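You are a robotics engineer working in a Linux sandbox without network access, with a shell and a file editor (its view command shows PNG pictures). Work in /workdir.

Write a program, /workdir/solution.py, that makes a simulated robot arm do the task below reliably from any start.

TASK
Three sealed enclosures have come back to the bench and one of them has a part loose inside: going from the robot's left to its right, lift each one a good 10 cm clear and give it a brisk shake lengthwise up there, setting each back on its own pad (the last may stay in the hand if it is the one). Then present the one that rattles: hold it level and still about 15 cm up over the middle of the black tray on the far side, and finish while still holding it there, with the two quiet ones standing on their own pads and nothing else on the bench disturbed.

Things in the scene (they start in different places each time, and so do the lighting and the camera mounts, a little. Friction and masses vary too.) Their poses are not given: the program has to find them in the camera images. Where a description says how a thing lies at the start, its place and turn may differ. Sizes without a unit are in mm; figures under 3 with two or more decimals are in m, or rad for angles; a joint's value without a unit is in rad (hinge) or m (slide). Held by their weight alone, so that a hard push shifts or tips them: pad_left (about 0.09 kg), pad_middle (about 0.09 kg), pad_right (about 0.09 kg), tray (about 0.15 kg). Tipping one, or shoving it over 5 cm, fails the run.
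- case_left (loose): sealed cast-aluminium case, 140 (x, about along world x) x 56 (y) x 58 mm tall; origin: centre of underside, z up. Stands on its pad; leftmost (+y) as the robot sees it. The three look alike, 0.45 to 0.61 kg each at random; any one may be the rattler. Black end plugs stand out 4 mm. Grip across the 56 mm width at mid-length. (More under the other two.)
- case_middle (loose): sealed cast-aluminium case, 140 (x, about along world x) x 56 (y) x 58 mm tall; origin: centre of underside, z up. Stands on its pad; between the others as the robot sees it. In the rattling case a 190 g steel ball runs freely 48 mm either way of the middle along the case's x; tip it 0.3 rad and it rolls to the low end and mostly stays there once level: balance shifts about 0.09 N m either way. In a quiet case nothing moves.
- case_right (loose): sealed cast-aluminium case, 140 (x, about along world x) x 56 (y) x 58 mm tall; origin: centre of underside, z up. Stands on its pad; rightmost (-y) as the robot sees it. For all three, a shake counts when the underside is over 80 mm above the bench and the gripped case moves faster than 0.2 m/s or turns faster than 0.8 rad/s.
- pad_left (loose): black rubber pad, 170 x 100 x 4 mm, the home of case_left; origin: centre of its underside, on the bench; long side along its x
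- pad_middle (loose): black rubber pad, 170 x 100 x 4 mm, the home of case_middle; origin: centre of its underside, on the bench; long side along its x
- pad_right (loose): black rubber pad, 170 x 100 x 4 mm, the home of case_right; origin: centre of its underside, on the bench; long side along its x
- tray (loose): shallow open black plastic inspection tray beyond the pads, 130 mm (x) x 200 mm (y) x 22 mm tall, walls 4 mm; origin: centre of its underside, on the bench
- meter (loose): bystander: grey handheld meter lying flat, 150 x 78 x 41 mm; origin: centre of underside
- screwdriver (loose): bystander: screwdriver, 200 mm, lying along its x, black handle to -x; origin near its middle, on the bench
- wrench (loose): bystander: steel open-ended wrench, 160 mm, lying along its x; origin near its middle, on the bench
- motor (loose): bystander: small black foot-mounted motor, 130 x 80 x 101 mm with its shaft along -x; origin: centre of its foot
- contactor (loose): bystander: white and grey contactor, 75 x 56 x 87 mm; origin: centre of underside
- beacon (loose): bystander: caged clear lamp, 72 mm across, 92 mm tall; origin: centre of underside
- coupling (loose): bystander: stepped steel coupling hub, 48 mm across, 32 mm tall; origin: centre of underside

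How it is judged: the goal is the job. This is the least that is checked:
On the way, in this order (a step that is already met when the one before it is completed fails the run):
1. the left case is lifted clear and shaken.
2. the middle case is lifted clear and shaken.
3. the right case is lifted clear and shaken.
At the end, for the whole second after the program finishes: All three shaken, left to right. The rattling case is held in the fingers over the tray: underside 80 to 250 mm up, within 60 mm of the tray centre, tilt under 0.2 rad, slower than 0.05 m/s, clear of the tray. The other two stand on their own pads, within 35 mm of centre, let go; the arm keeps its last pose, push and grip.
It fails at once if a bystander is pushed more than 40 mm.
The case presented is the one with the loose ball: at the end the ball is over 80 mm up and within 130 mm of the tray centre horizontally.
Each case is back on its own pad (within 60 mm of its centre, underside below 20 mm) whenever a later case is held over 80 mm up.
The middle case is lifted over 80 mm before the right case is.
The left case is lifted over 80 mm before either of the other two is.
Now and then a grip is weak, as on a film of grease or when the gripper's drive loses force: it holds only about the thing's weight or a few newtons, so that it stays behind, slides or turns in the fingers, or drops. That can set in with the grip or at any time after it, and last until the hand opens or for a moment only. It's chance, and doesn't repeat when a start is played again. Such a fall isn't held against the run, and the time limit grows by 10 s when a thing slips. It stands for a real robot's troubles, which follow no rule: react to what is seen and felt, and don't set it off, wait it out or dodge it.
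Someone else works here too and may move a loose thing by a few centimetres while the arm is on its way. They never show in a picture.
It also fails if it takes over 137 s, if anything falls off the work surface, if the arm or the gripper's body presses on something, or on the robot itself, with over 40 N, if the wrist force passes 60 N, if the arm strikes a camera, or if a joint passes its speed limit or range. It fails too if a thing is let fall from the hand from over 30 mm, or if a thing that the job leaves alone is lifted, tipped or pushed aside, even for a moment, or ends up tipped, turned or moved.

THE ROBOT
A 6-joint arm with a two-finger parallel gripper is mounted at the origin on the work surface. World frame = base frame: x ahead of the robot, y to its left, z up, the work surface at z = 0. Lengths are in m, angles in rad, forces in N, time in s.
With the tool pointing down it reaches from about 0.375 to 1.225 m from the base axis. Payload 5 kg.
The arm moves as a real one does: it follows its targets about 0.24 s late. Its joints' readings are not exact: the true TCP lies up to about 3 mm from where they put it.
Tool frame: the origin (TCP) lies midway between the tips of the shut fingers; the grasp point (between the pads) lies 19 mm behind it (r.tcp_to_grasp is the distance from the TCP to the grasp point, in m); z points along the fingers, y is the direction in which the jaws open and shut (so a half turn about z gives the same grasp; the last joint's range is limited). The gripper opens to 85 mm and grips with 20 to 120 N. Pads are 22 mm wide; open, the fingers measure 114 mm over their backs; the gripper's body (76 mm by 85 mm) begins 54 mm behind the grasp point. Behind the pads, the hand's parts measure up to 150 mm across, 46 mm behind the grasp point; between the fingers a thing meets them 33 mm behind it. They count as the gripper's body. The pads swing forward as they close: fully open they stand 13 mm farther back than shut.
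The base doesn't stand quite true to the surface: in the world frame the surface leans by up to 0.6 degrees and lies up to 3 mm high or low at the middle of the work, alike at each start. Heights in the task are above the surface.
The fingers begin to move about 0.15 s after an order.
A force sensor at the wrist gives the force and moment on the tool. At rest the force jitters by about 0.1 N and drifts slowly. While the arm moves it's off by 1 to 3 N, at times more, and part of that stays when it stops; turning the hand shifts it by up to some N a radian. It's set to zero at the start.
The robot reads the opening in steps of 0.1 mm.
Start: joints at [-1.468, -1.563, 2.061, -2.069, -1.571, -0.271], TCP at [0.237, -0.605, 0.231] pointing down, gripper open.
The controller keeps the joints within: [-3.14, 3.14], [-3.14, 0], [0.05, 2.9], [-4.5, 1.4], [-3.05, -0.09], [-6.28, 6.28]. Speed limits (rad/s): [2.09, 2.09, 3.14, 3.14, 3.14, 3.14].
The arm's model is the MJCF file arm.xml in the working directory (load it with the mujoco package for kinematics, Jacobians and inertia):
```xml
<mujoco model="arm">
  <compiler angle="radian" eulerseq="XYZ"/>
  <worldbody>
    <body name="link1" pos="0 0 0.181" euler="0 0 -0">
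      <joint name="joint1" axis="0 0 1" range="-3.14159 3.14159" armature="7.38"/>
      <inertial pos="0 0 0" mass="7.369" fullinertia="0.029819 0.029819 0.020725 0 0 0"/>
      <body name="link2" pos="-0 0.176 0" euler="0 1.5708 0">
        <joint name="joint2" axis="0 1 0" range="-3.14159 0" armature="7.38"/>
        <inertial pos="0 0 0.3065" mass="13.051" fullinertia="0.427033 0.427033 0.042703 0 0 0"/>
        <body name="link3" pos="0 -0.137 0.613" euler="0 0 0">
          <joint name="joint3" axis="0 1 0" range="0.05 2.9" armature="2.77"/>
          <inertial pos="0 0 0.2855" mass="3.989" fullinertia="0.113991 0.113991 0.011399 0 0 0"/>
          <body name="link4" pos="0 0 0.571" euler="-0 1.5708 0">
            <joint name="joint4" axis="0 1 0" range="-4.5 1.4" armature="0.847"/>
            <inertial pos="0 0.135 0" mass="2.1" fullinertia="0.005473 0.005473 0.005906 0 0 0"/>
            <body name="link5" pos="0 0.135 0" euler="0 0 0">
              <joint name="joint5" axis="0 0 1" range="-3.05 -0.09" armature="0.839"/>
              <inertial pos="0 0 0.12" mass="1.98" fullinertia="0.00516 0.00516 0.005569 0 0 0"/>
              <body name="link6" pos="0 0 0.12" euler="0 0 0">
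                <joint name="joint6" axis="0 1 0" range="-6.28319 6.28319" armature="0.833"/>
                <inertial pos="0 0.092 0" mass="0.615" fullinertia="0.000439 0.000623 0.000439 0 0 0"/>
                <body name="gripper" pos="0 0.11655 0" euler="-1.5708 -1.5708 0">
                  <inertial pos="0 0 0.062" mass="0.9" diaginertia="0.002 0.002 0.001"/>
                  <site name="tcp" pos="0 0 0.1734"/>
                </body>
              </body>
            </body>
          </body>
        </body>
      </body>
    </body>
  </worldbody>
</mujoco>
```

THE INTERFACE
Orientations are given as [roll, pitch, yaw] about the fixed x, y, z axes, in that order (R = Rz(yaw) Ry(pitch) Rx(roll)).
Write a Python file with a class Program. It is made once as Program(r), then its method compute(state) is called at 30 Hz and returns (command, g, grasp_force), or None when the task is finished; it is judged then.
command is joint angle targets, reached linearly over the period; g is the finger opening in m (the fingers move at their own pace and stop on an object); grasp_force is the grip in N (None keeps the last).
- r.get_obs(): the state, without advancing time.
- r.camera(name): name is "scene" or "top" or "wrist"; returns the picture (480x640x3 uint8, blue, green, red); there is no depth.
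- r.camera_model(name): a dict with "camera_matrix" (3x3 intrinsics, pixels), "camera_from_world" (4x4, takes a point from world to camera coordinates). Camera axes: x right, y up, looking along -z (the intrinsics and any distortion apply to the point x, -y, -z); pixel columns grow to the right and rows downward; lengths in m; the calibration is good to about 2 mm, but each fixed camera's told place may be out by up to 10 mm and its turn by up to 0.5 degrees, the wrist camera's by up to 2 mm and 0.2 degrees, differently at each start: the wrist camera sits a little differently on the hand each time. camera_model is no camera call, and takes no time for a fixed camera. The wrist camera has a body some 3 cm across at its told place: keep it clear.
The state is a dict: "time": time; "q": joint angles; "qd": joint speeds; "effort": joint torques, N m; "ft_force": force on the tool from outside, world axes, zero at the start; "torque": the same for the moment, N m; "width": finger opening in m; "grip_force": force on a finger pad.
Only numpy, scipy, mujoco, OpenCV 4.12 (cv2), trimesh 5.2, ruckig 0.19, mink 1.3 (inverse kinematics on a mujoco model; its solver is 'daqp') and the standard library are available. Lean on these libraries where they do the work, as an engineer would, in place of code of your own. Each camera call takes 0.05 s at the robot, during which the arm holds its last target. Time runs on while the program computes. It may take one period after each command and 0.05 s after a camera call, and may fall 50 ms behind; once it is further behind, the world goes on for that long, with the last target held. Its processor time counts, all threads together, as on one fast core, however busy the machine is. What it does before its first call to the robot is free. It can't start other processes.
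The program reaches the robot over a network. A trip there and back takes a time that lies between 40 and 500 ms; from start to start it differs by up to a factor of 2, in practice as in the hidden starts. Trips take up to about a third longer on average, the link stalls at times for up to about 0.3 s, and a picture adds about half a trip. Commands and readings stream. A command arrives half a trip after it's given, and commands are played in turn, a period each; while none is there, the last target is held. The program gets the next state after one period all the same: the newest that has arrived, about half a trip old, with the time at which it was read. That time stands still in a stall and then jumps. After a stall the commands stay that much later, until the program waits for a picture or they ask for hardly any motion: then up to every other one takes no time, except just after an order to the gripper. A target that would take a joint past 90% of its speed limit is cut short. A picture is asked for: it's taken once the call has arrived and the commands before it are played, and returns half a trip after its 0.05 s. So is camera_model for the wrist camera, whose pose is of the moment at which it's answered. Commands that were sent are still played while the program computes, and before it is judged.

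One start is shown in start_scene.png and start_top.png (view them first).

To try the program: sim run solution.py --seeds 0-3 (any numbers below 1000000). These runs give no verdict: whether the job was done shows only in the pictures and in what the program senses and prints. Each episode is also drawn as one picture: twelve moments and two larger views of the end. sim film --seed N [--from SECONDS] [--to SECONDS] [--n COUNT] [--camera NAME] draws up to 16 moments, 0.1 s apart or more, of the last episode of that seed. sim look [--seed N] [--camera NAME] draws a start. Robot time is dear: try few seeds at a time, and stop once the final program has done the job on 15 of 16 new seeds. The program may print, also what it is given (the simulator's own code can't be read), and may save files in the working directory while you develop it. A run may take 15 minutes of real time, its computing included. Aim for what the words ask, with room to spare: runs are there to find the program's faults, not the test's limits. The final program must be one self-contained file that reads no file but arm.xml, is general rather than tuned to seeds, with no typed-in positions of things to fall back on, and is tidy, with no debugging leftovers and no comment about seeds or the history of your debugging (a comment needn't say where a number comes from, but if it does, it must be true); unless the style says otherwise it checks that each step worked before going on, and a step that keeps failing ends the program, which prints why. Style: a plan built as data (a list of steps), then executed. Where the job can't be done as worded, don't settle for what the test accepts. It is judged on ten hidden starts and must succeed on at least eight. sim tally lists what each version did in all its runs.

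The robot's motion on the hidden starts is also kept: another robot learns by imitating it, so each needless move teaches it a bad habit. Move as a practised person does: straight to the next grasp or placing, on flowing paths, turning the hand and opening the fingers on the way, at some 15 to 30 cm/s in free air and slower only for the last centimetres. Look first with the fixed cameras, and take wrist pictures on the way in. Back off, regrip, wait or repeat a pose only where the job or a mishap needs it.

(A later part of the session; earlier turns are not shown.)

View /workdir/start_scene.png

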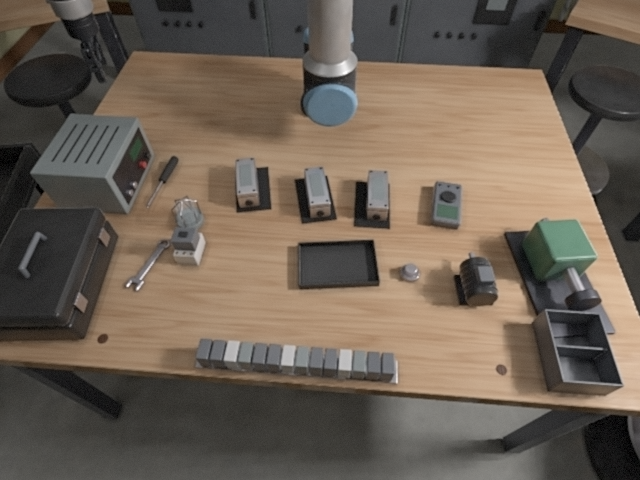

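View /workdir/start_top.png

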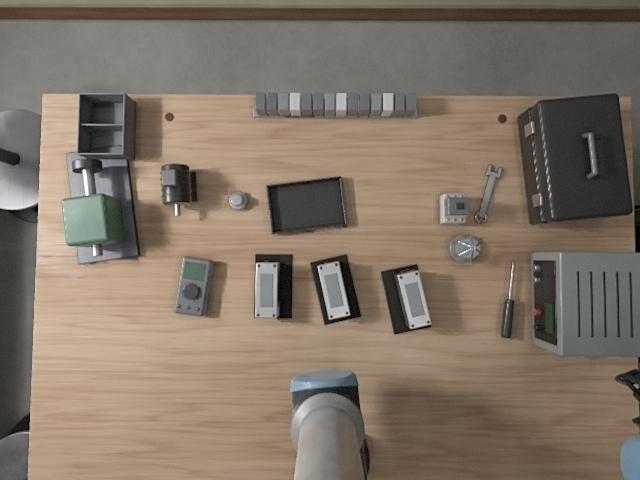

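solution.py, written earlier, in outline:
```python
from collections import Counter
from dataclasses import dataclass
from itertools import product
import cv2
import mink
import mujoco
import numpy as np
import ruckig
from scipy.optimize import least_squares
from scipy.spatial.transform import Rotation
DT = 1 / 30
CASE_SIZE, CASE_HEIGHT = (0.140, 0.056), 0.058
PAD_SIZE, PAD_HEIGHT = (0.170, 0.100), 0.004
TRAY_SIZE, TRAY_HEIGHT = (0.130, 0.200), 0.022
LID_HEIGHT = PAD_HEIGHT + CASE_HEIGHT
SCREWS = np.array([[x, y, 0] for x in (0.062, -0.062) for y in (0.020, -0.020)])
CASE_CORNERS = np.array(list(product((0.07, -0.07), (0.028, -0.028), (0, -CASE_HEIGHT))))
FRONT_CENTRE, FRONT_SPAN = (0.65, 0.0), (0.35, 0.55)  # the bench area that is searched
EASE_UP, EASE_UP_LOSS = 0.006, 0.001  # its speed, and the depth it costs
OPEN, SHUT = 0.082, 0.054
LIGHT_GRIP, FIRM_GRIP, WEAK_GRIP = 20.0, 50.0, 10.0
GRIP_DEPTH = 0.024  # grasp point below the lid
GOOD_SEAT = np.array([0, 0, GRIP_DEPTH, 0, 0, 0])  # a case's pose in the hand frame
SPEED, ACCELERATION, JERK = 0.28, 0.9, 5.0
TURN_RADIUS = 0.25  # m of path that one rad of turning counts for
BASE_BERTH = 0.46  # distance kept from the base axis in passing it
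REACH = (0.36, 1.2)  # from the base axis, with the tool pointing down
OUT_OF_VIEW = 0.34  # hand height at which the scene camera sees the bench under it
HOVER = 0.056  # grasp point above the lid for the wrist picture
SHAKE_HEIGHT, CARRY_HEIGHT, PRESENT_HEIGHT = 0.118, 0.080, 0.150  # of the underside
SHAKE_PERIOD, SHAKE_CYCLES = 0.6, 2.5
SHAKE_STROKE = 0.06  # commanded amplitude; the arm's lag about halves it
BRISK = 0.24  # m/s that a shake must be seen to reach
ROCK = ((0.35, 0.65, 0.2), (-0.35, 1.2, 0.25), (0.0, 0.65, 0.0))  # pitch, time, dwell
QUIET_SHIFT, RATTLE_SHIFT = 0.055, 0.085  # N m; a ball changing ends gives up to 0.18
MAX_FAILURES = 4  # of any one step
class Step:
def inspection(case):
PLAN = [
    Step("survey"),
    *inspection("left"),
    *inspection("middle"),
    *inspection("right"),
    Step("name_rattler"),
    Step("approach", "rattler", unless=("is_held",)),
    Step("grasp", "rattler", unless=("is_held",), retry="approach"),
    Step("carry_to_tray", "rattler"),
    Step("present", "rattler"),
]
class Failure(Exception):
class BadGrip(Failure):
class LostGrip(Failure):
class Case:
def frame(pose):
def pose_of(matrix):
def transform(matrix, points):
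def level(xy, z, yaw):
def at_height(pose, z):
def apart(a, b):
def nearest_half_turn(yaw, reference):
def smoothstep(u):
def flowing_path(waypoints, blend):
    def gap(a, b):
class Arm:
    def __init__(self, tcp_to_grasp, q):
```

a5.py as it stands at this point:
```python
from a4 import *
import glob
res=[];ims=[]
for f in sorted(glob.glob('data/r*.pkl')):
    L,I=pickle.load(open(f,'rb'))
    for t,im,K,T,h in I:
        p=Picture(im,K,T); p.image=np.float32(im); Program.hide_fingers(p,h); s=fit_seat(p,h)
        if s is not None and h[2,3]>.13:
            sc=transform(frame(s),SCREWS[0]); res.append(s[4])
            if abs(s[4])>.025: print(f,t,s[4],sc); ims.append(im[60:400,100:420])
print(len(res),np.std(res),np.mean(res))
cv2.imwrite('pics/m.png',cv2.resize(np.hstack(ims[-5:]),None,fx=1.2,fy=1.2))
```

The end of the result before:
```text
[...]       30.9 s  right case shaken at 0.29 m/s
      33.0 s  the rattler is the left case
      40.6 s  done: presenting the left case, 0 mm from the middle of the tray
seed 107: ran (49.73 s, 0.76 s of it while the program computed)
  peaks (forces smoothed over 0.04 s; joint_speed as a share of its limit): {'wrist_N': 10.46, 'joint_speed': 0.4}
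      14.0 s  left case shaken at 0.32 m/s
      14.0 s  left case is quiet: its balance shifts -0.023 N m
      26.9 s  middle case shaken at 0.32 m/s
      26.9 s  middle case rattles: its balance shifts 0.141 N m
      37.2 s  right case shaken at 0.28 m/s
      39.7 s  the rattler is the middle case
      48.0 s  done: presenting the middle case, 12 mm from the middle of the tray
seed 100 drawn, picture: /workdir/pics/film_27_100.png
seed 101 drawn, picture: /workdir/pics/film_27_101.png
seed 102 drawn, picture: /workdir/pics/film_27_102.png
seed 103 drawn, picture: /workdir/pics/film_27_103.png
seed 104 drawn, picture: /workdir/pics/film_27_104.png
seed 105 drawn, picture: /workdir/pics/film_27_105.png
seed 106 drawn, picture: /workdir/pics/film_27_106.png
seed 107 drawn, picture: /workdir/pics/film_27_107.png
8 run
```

```bash
cd /workdir; sim run solution.py --seeds 108-115 | grep -v "printed\|drawn"; python - <<'E'
import cv2,glob,numpy as np
for n,rg in(('a',range(100,108)),('b',range(108,116))):
    I=[]
    for s in rg:
        im=cv2.imread(sorted(glob.glob(f'pics/film_*_{s}.png'))[-1])
        t=np.hstack([cv2.resize(im[450:675,900:1200],(480,360)),cv2.resize(im[675:,:600],(480,360))]); cv2.putText(t,str(s),(200,25),0,.9,(0,255,255),2); I.append(t)
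    cv2.imwrite(f'pics/end_{n}.png',np.vstack([np.hstack(I[i:i+2]) for i in range(0,8,2)]))
E
```

View /workdir/pics/end_a.png

View /workdir/pics/end_b.png

```text
seed 108: ran (46.66 s, 0.67 s of it while the program computed)
  peaks (forces smoothed over 0.04 s; joint_speed as a share of its limit): {'wrist_N': 8.62, 'joint_speed': 0.37}; upsets: ['tray was moved 27 mm at 20.3 s']
      13.8 s  left case shaken at 0.31 m/s
      13.8 s  left case is quiet: its balance shifts -0.012 N m
      26.6 s  middle case shaken at 0.32 m/s
      26.6 s  middle case is quiet: its balance shifts -0.019 N m
      39.5 s  right case shaken at 0.29 m/s
      39.5 s  right case rattles: its balance shifts 0.137 N m
      39.5 s  the rattler is the right case
      45.0 s  done: presenting the right case, 1 mm from the middle of the tray
seed 109: ran (45.78 s, 0.58 s of it while the program computed)
  peaks (forces smoothed over 0.04 s; joint_speed as a share of its limit): {'wrist_N': 17.25, 'joint_speed': 0.37}
      14.0 s  left case shaken at 0.31 m/s
      14.0 s  left case is quiet: its balance shifts -0.028 N m
      27.4 s  middle case shaken at 0.32 m/s
      27.4 s  middle case is quiet: its balance shifts -0.020 N m
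      40.4 s  right case shaken at 0.30 m/s
      40.4 s  right case rattles: its balance shifts 0.121 N m
      40.4 s  the rattler is the right case
      44.1 s  done: presenting the right case, 19 mm from the middle of the tray
seed 110: ran (57.5 s, 0.76 s of it while the program computed)
  peaks (forces smoothed over 0.04 s; joint_speed as a share of its limit): {'wrist_N': 10.96, 'joint_speed': 0.39}
      13.9 s  left case shaken at 0.31 m/s
      13.9 s  assess left failed: the case shifted in the fingers, which spoils the balance reading
      25.6 s  left case is quiet: its balance shifts -0.010 N m
      38.9 s  middle case shaken at 0.28 m/s
      38.9 s  middle case is quiet: its balance shifts -0.021 N m
      52.1 s  right case shaken at 0.32 m/s
      52.1 s  right case rattles: its balance shifts 0.140 N m
      52.1 s  the rattler is the right case
      55.7 s  done: presenting the right case, 16 mm from the middle of the tray
seed 111: ran (41.82 s, 0.5 s of it while the program computed)
  peaks (forces smoothed over 0.04 s; joint_speed as a share of its limit): {'wrist_N': 12.22, 'joint_speed': 0.38}
      12.8 s  left case shaken at 0.33 m/s
      12.8 s  left case is quiet: its balance shifts -0.017 N m
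      24.7 s  middle case shaken at 0.29 m/s
      24.7 s  middle case is quiet: its balance shifts -0.018 N m
      37.1 s  right case shaken at 0.31 m/s
      37.1 s  right case rattles: its balance shifts 0.144 N m
      37.1 s  the rattler is the right case
      40.2 s  done: presenting the right case, 15 mm from the middle of the tray
seed 112: ran (45.43 s, 0.76 s of it while the program computed)
  peaks (forces smoothed over 0.04 s; joint_speed as a share of its limit): {'wrist_N': 14.43, 'joint_speed': 0.37}
      13.4 s  left case shaken at 0.31 m/s
      13.4 s  left case rattles: its balance shifts 0.156 N m
      23.2 s  middle case shaken at 0.30 m/s
      32.5 s  right case shaken at 0.29 m/s
      34.9 s  the rattler is the left case
      43.8 s  done: presenting the left case, 0 mm from the middle of the tray
seed 113: ran (57.62 s, 1.01 s of it while the program computed)
  peaks (forces smoothed over 0.04 s; joint_speed as a share of its limit): {'wrist_N': 9.09, 'joint_speed': 0.39}
      13.2 s  left case shaken at 0.32 m/s
      13.2 s  assess left failed: the balance reading is unclear
      17.6 s  left case is quiet: its balance shifts -0.031 N m
      30.6 s  middle case shaken at 0.31 m/s
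      30.6 s  middle case rattles: its balance shifts 0.163 N m
      40.4 s  right case shaken at 0.30 m/s
      42.8 s  the rattler is the middle case
      48.4 s  carry_to_tray rattler failed: the case left the fingers
      55.8 s  done: presenting the middle case, 0 mm from the middle of the tray
seed 114: ran (47.76 s, 0.66 s of it while the program computed)
  peaks (forces smoothed over 0.04 s; joint_speed as a share of its limit): {'wrist_N': 9.39, 'joint_speed': 0.39}
      13.8 s  left case shaken at 0.32 m/s
      13.8 s  left case is quiet: its balance shifts -0.031 N m
      26.6 s  middle case shaken at 0.33 m/s
      26.6 s  middle case rattles: its balance shifts 0.146 N m
      36.2 s  right case shaken at 0.31 m/s
      38.6 s  the rattler is the middle case
      46.0 s  done: presenting the middle case, 20 mm from the middle of the tray
seed 115: ran (45.4 s, 0.67 s of it while the program computed)
  peaks (forces smoothed over 0.04 s; joint_speed as a share of its limit): {'wrist_N': 9.74, 'joint_speed': 0.36}
      13.5 s  left case shaken at 0.30 m/s
      13.5 s  left case rattles: its balance shifts 0.144 N m
      23.2 s  middle case shaken at 0.30 m/s
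      32.6 s  right case shaken at 0.30 m/s
      34.9 s  the rattler is the left case
      43.8 s  done: presenting the left case, 0 mm from the middle of the tray
8 run
```

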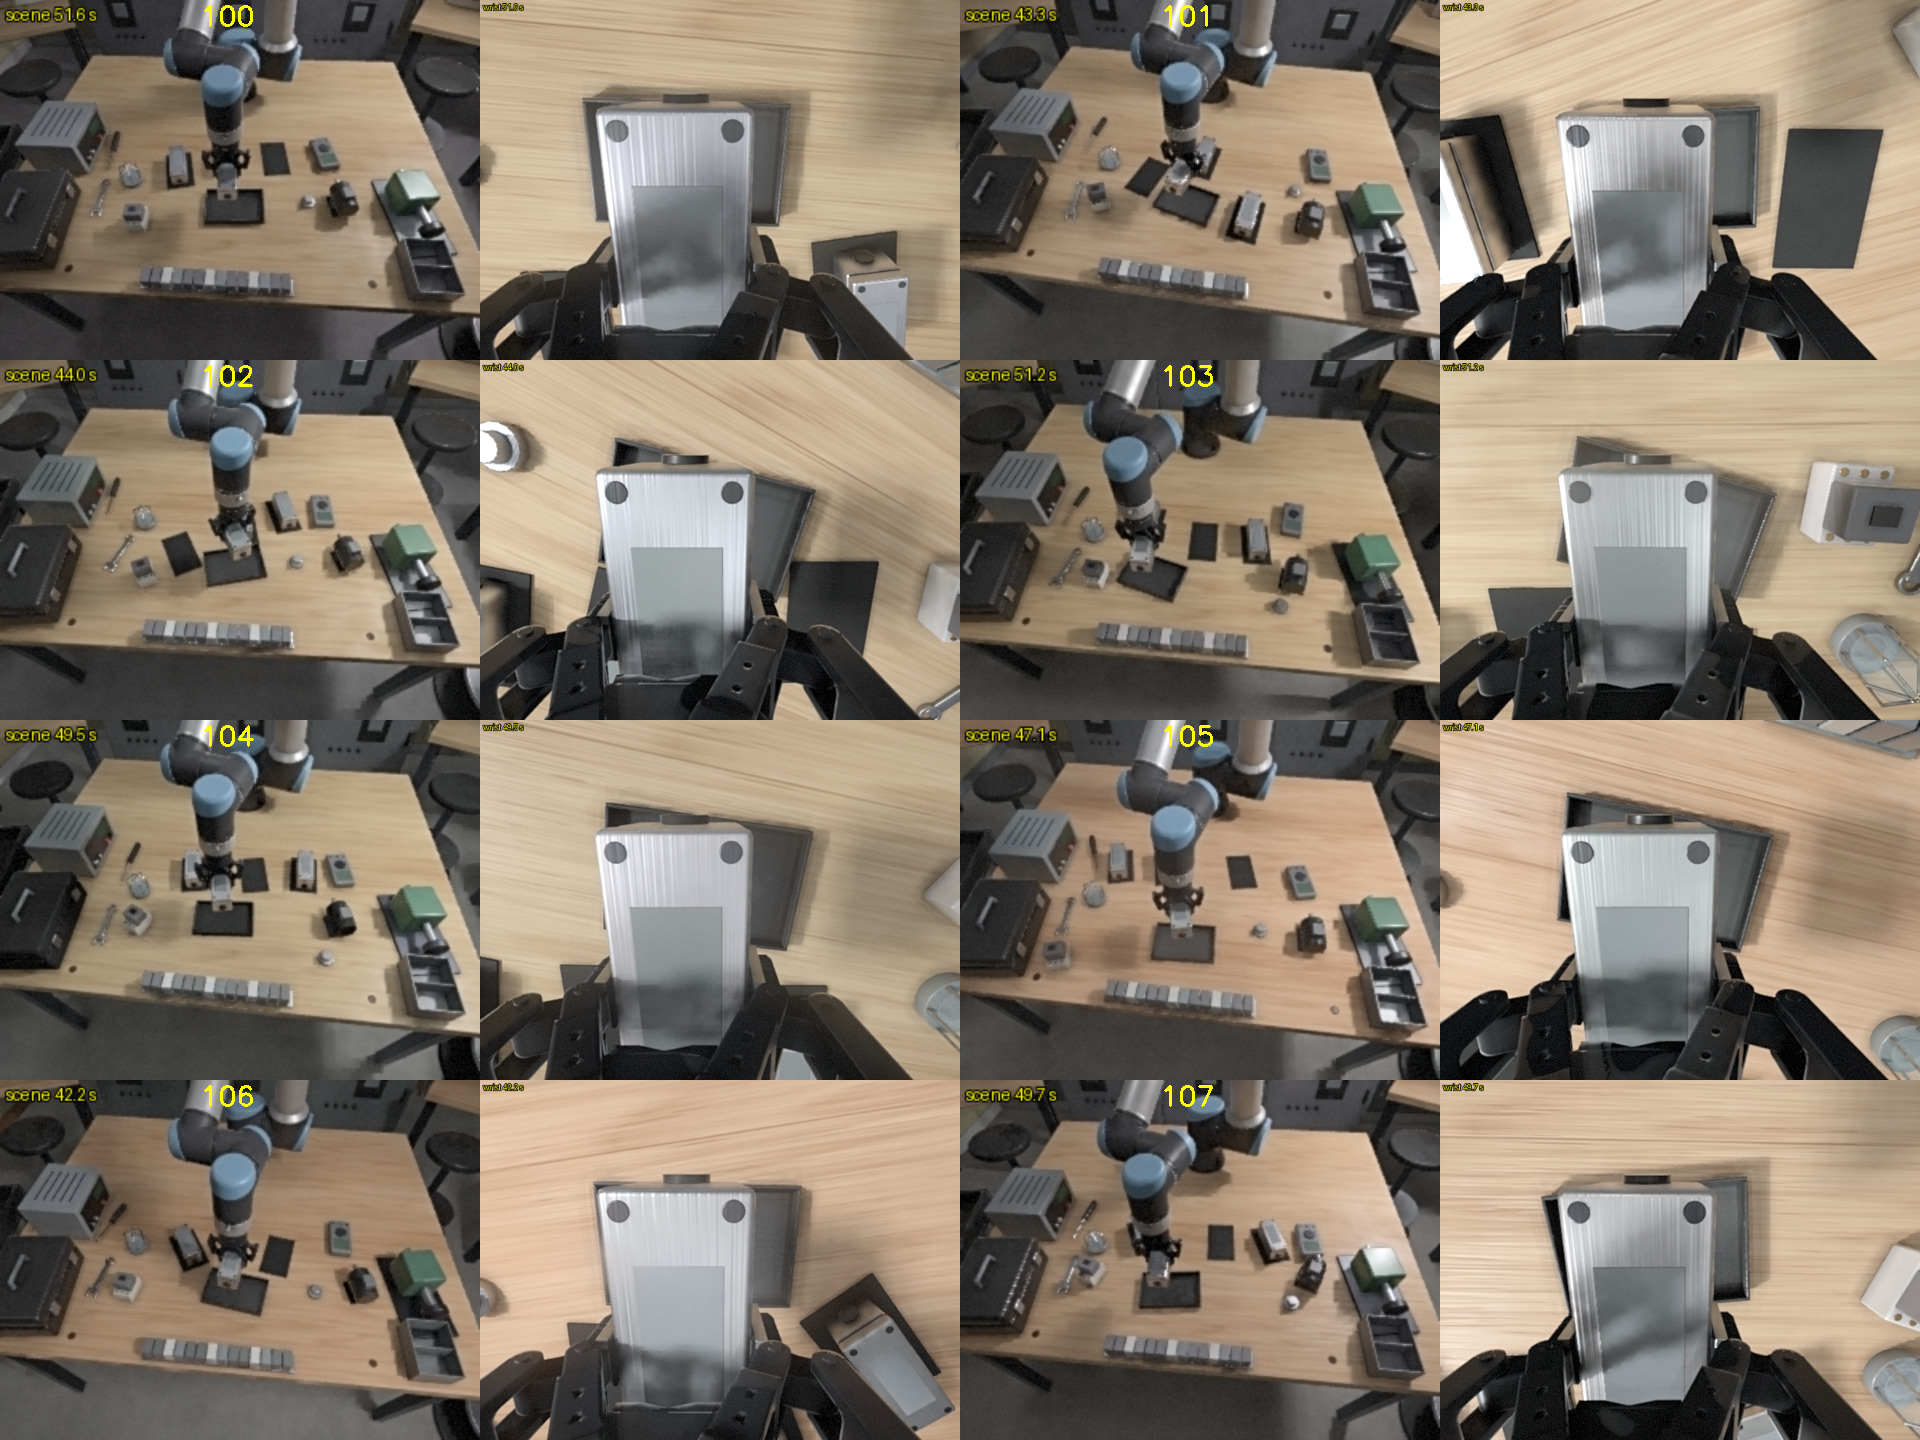

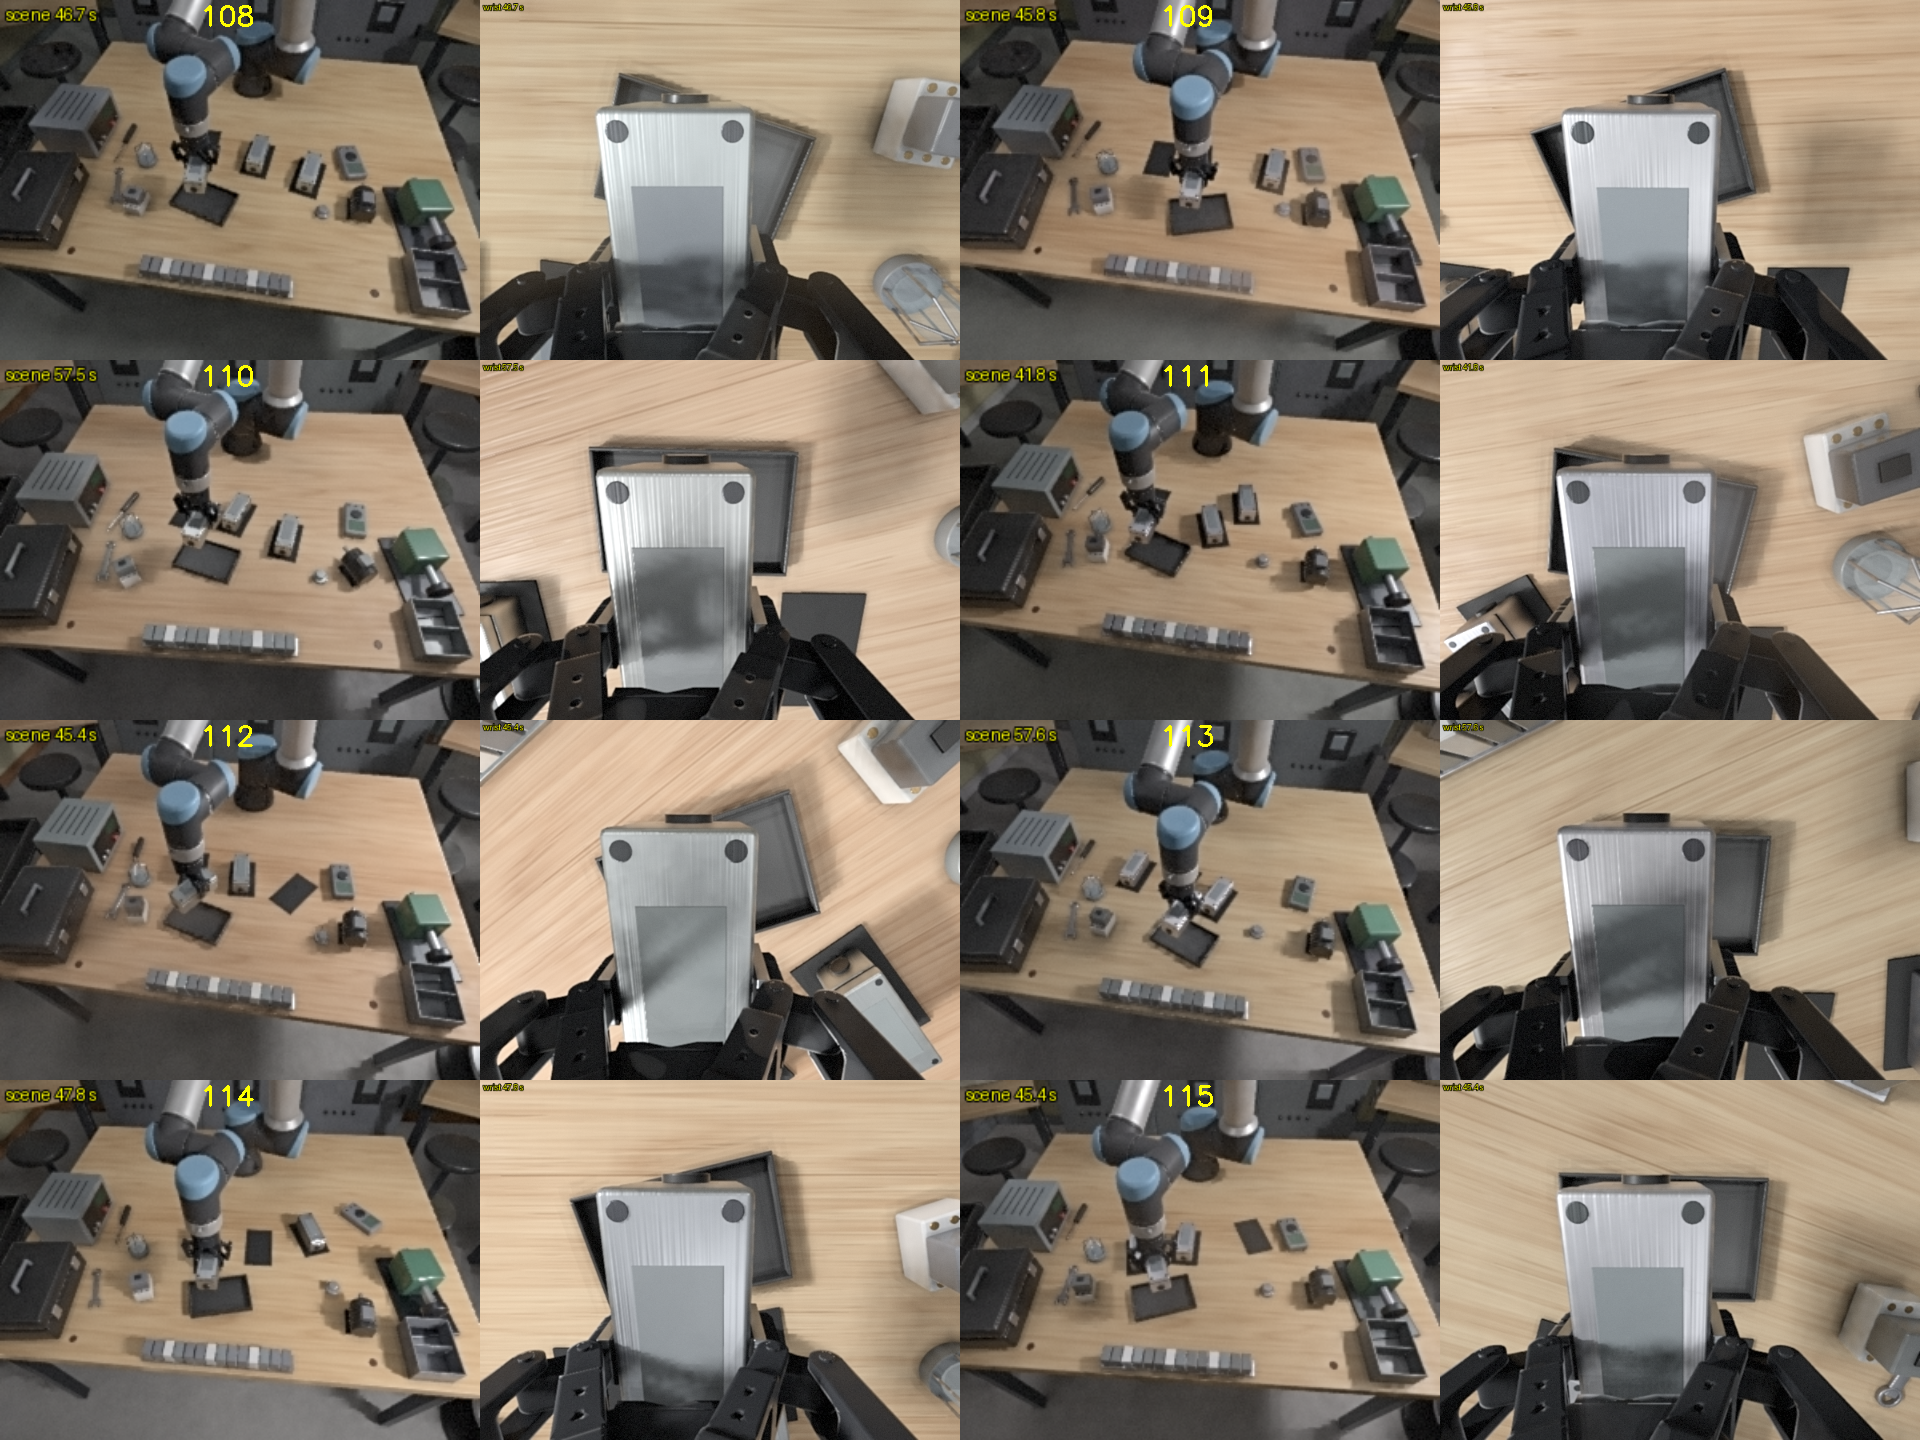

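```bash
cd /workdir; sim film --seed 113 --from 47 --to 52.5 --n 12; sim tally | tail -40; python -m pyflakes solution.py 2>/dev/null; grep -n -i "seed\|debug\|pickle" solution.py; mkdir -p dev && mv a?.py t1.py v0.py k.py ed.py inj.py mkdev.py dev.py exp1.py probe.py plot.py data dev/; ls
```

View /workdir/pics/part_3_113.png

```text
picture: /workdir/pics/part_3_113.png
version 1, probe.py: 2 runs, on seeds 0-1; peak wrist force 0 N, highest fall 0 mm, largest shift of a thing to be left alone 0 mm
version 2, exp1.py: 1 runs, on seeds 0; peak wrist force 71 N, highest fall 2 mm, largest shift of a thing to be left alone 68 mm
version 3, exp1.py: 1 runs, on seeds 0; peak wrist force 61 N, highest fall 2 mm, largest shift of a thing to be left alone 62 mm
version 4, exp1.py: 1 runs, on seeds 2; peak wrist force 61 N, highest fall 2 mm, largest shift of a thing to be left alone 62 mm
version 5, exp1.py: 1 runs, on seeds 0; peak wrist force 60 N, highest fall 2 mm, largest shift of a thing to be left alone 61 mm
version 6, dev.py: 4 runs, on seeds 0-3; peak wrist force 50 N, highest fall 2 mm, largest shift of a thing to be left alone 387 mm
version 7, dev.py: 6 runs, on seeds 4-9; peak wrist force 18 N, highest fall 4 mm, largest shift of a thing to be left alone 321 mm
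version 8, dev.py: 1 runs, on seeds 10; peak wrist force 11 N, highest fall 90 mm, largest shift of a thing to be left alone 246 mm
version 9, dev.py: 2 runs, on seeds 11-12; peak wrist force 18 N, highest fall 100 mm, largest shift of a thing to be left alone 358 mm
version 10, solution.py as it stands: 16 runs, on seeds 100-115; peak wrist force 17 N, highest fall 3 mm, largest shift of a thing to be left alone 457 mm
arm.xml
dev
pics
solution.py
start_scene.png
start_top.png
```

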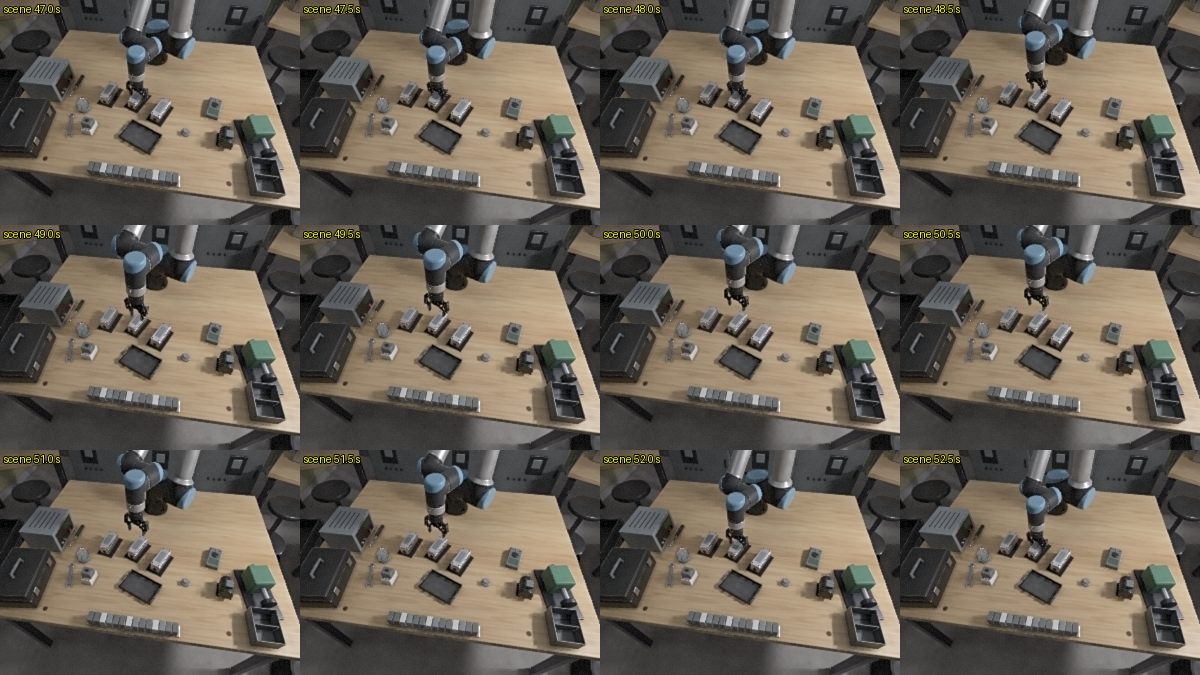

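```bash
cd /workdir; python - <<'E'
import cv2,glob,numpy as np
I=[]
for s in range(100,116):
    im=cv2.imread(glob.glob(f'pics/film_*_{s}.png')[-1]); a=im[:225,:300]; b=im[450:675,900:1200]
    d=cv2.GaussianBlur(np.abs(a.astype(np.float32)-b).max(2),(0,0),.7)>35
    o=a.copy(); o[d]=(.4*o[d]+[0,0,150]).astype(np.uint8); o=cv2.resize(o[40:190,20:290],None,fx=1.8,fy=1.8); cv2.putText(o,str(s),(5,20),0,.7,(0,255,255),2); I.append(o)
cv2.imwrite('pics/m.png',np.vstack([np.hstack(I[i:i+4]) for i in range(0,16,4)]))
import pickle,sys
sys.path.insert(0,'.'); from solution import Arm,pose_of
arm=Arm(.0187,np.zeros(6))
for f,pad in(('6105118964',(.5275,.3147)),('6104838419',(.5242,.2983)),('6370026302',(.4546,.1713)),('6683965454',(.4839,-.144)),('6684015818',(.445,.0529))):
    L,_=pickle.load(open(f'dev/data/r{f}.pkl','rb')); h=pose_of(arm.hand(L[-1][0]['q'])); print(f,np.linalg.norm(h[:2]-pad).round(3),[round(np.linalg.norm(np.r_[h[:2]+k*.048*np.array([np.cos(h[5]),np.sin(h[5])])-pad,z]),3) for z in(0,.146) for k in(-1,1)])
E
rm -rf __pycache__
```

View /workdir/pics/m.png

```text
6105118964 0.336 [np.float64(0.33), np.float64(0.349), np.float64(0.36), np.float64(0.378)]
6104838419 0.259 [np.float64(0.276), np.float64(0.25), np.float64(0.312), np.float64(0.29)]
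6370026302 0.288 [np.float64(0.276), np.float64(0.308), np.float64(0.312), np.float64(0.341)]
6683965454 0.218 [np.float64(0.173), np.float64(0.264), np.float64(0.227), np.float64(0.301)]
6684015818 0.269 [np.float64(0.224), np.float64(0.316), np.float64(0.267), np.float64(0.348)]
```

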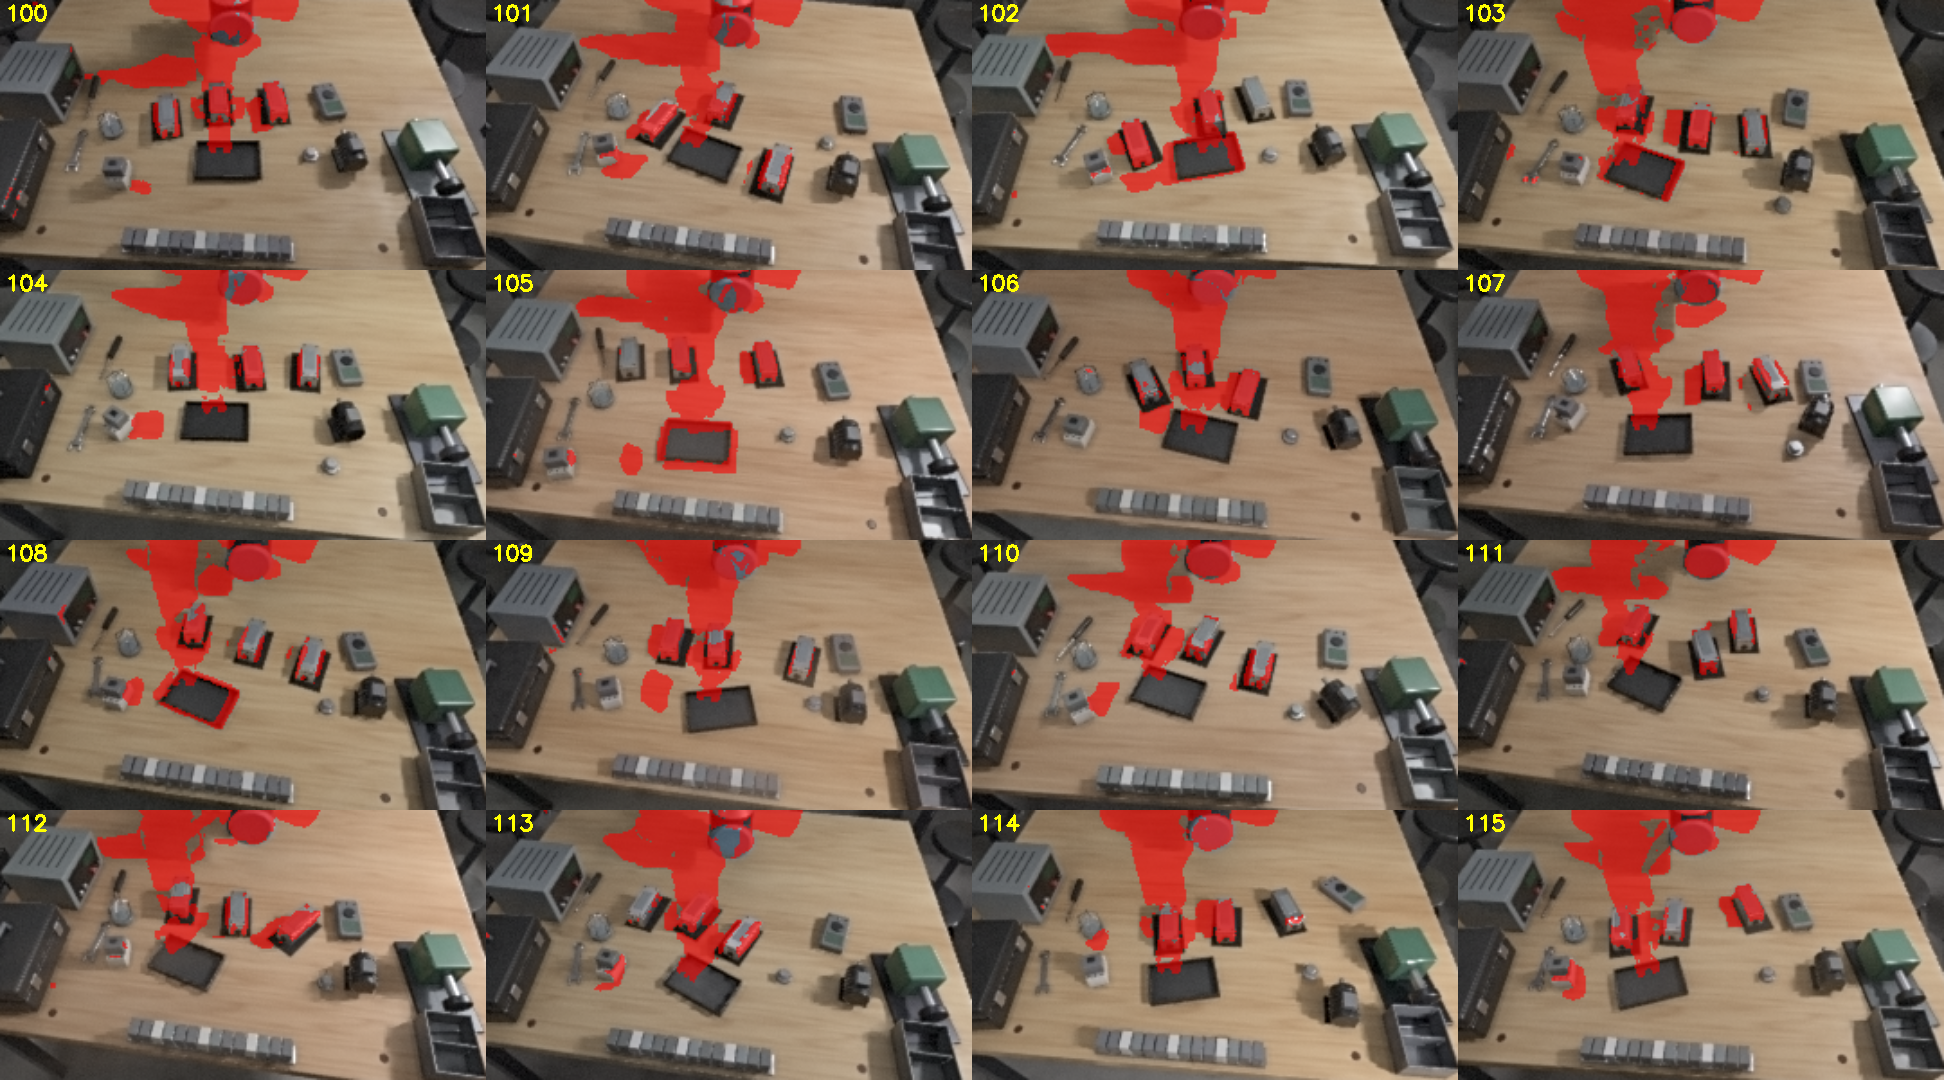

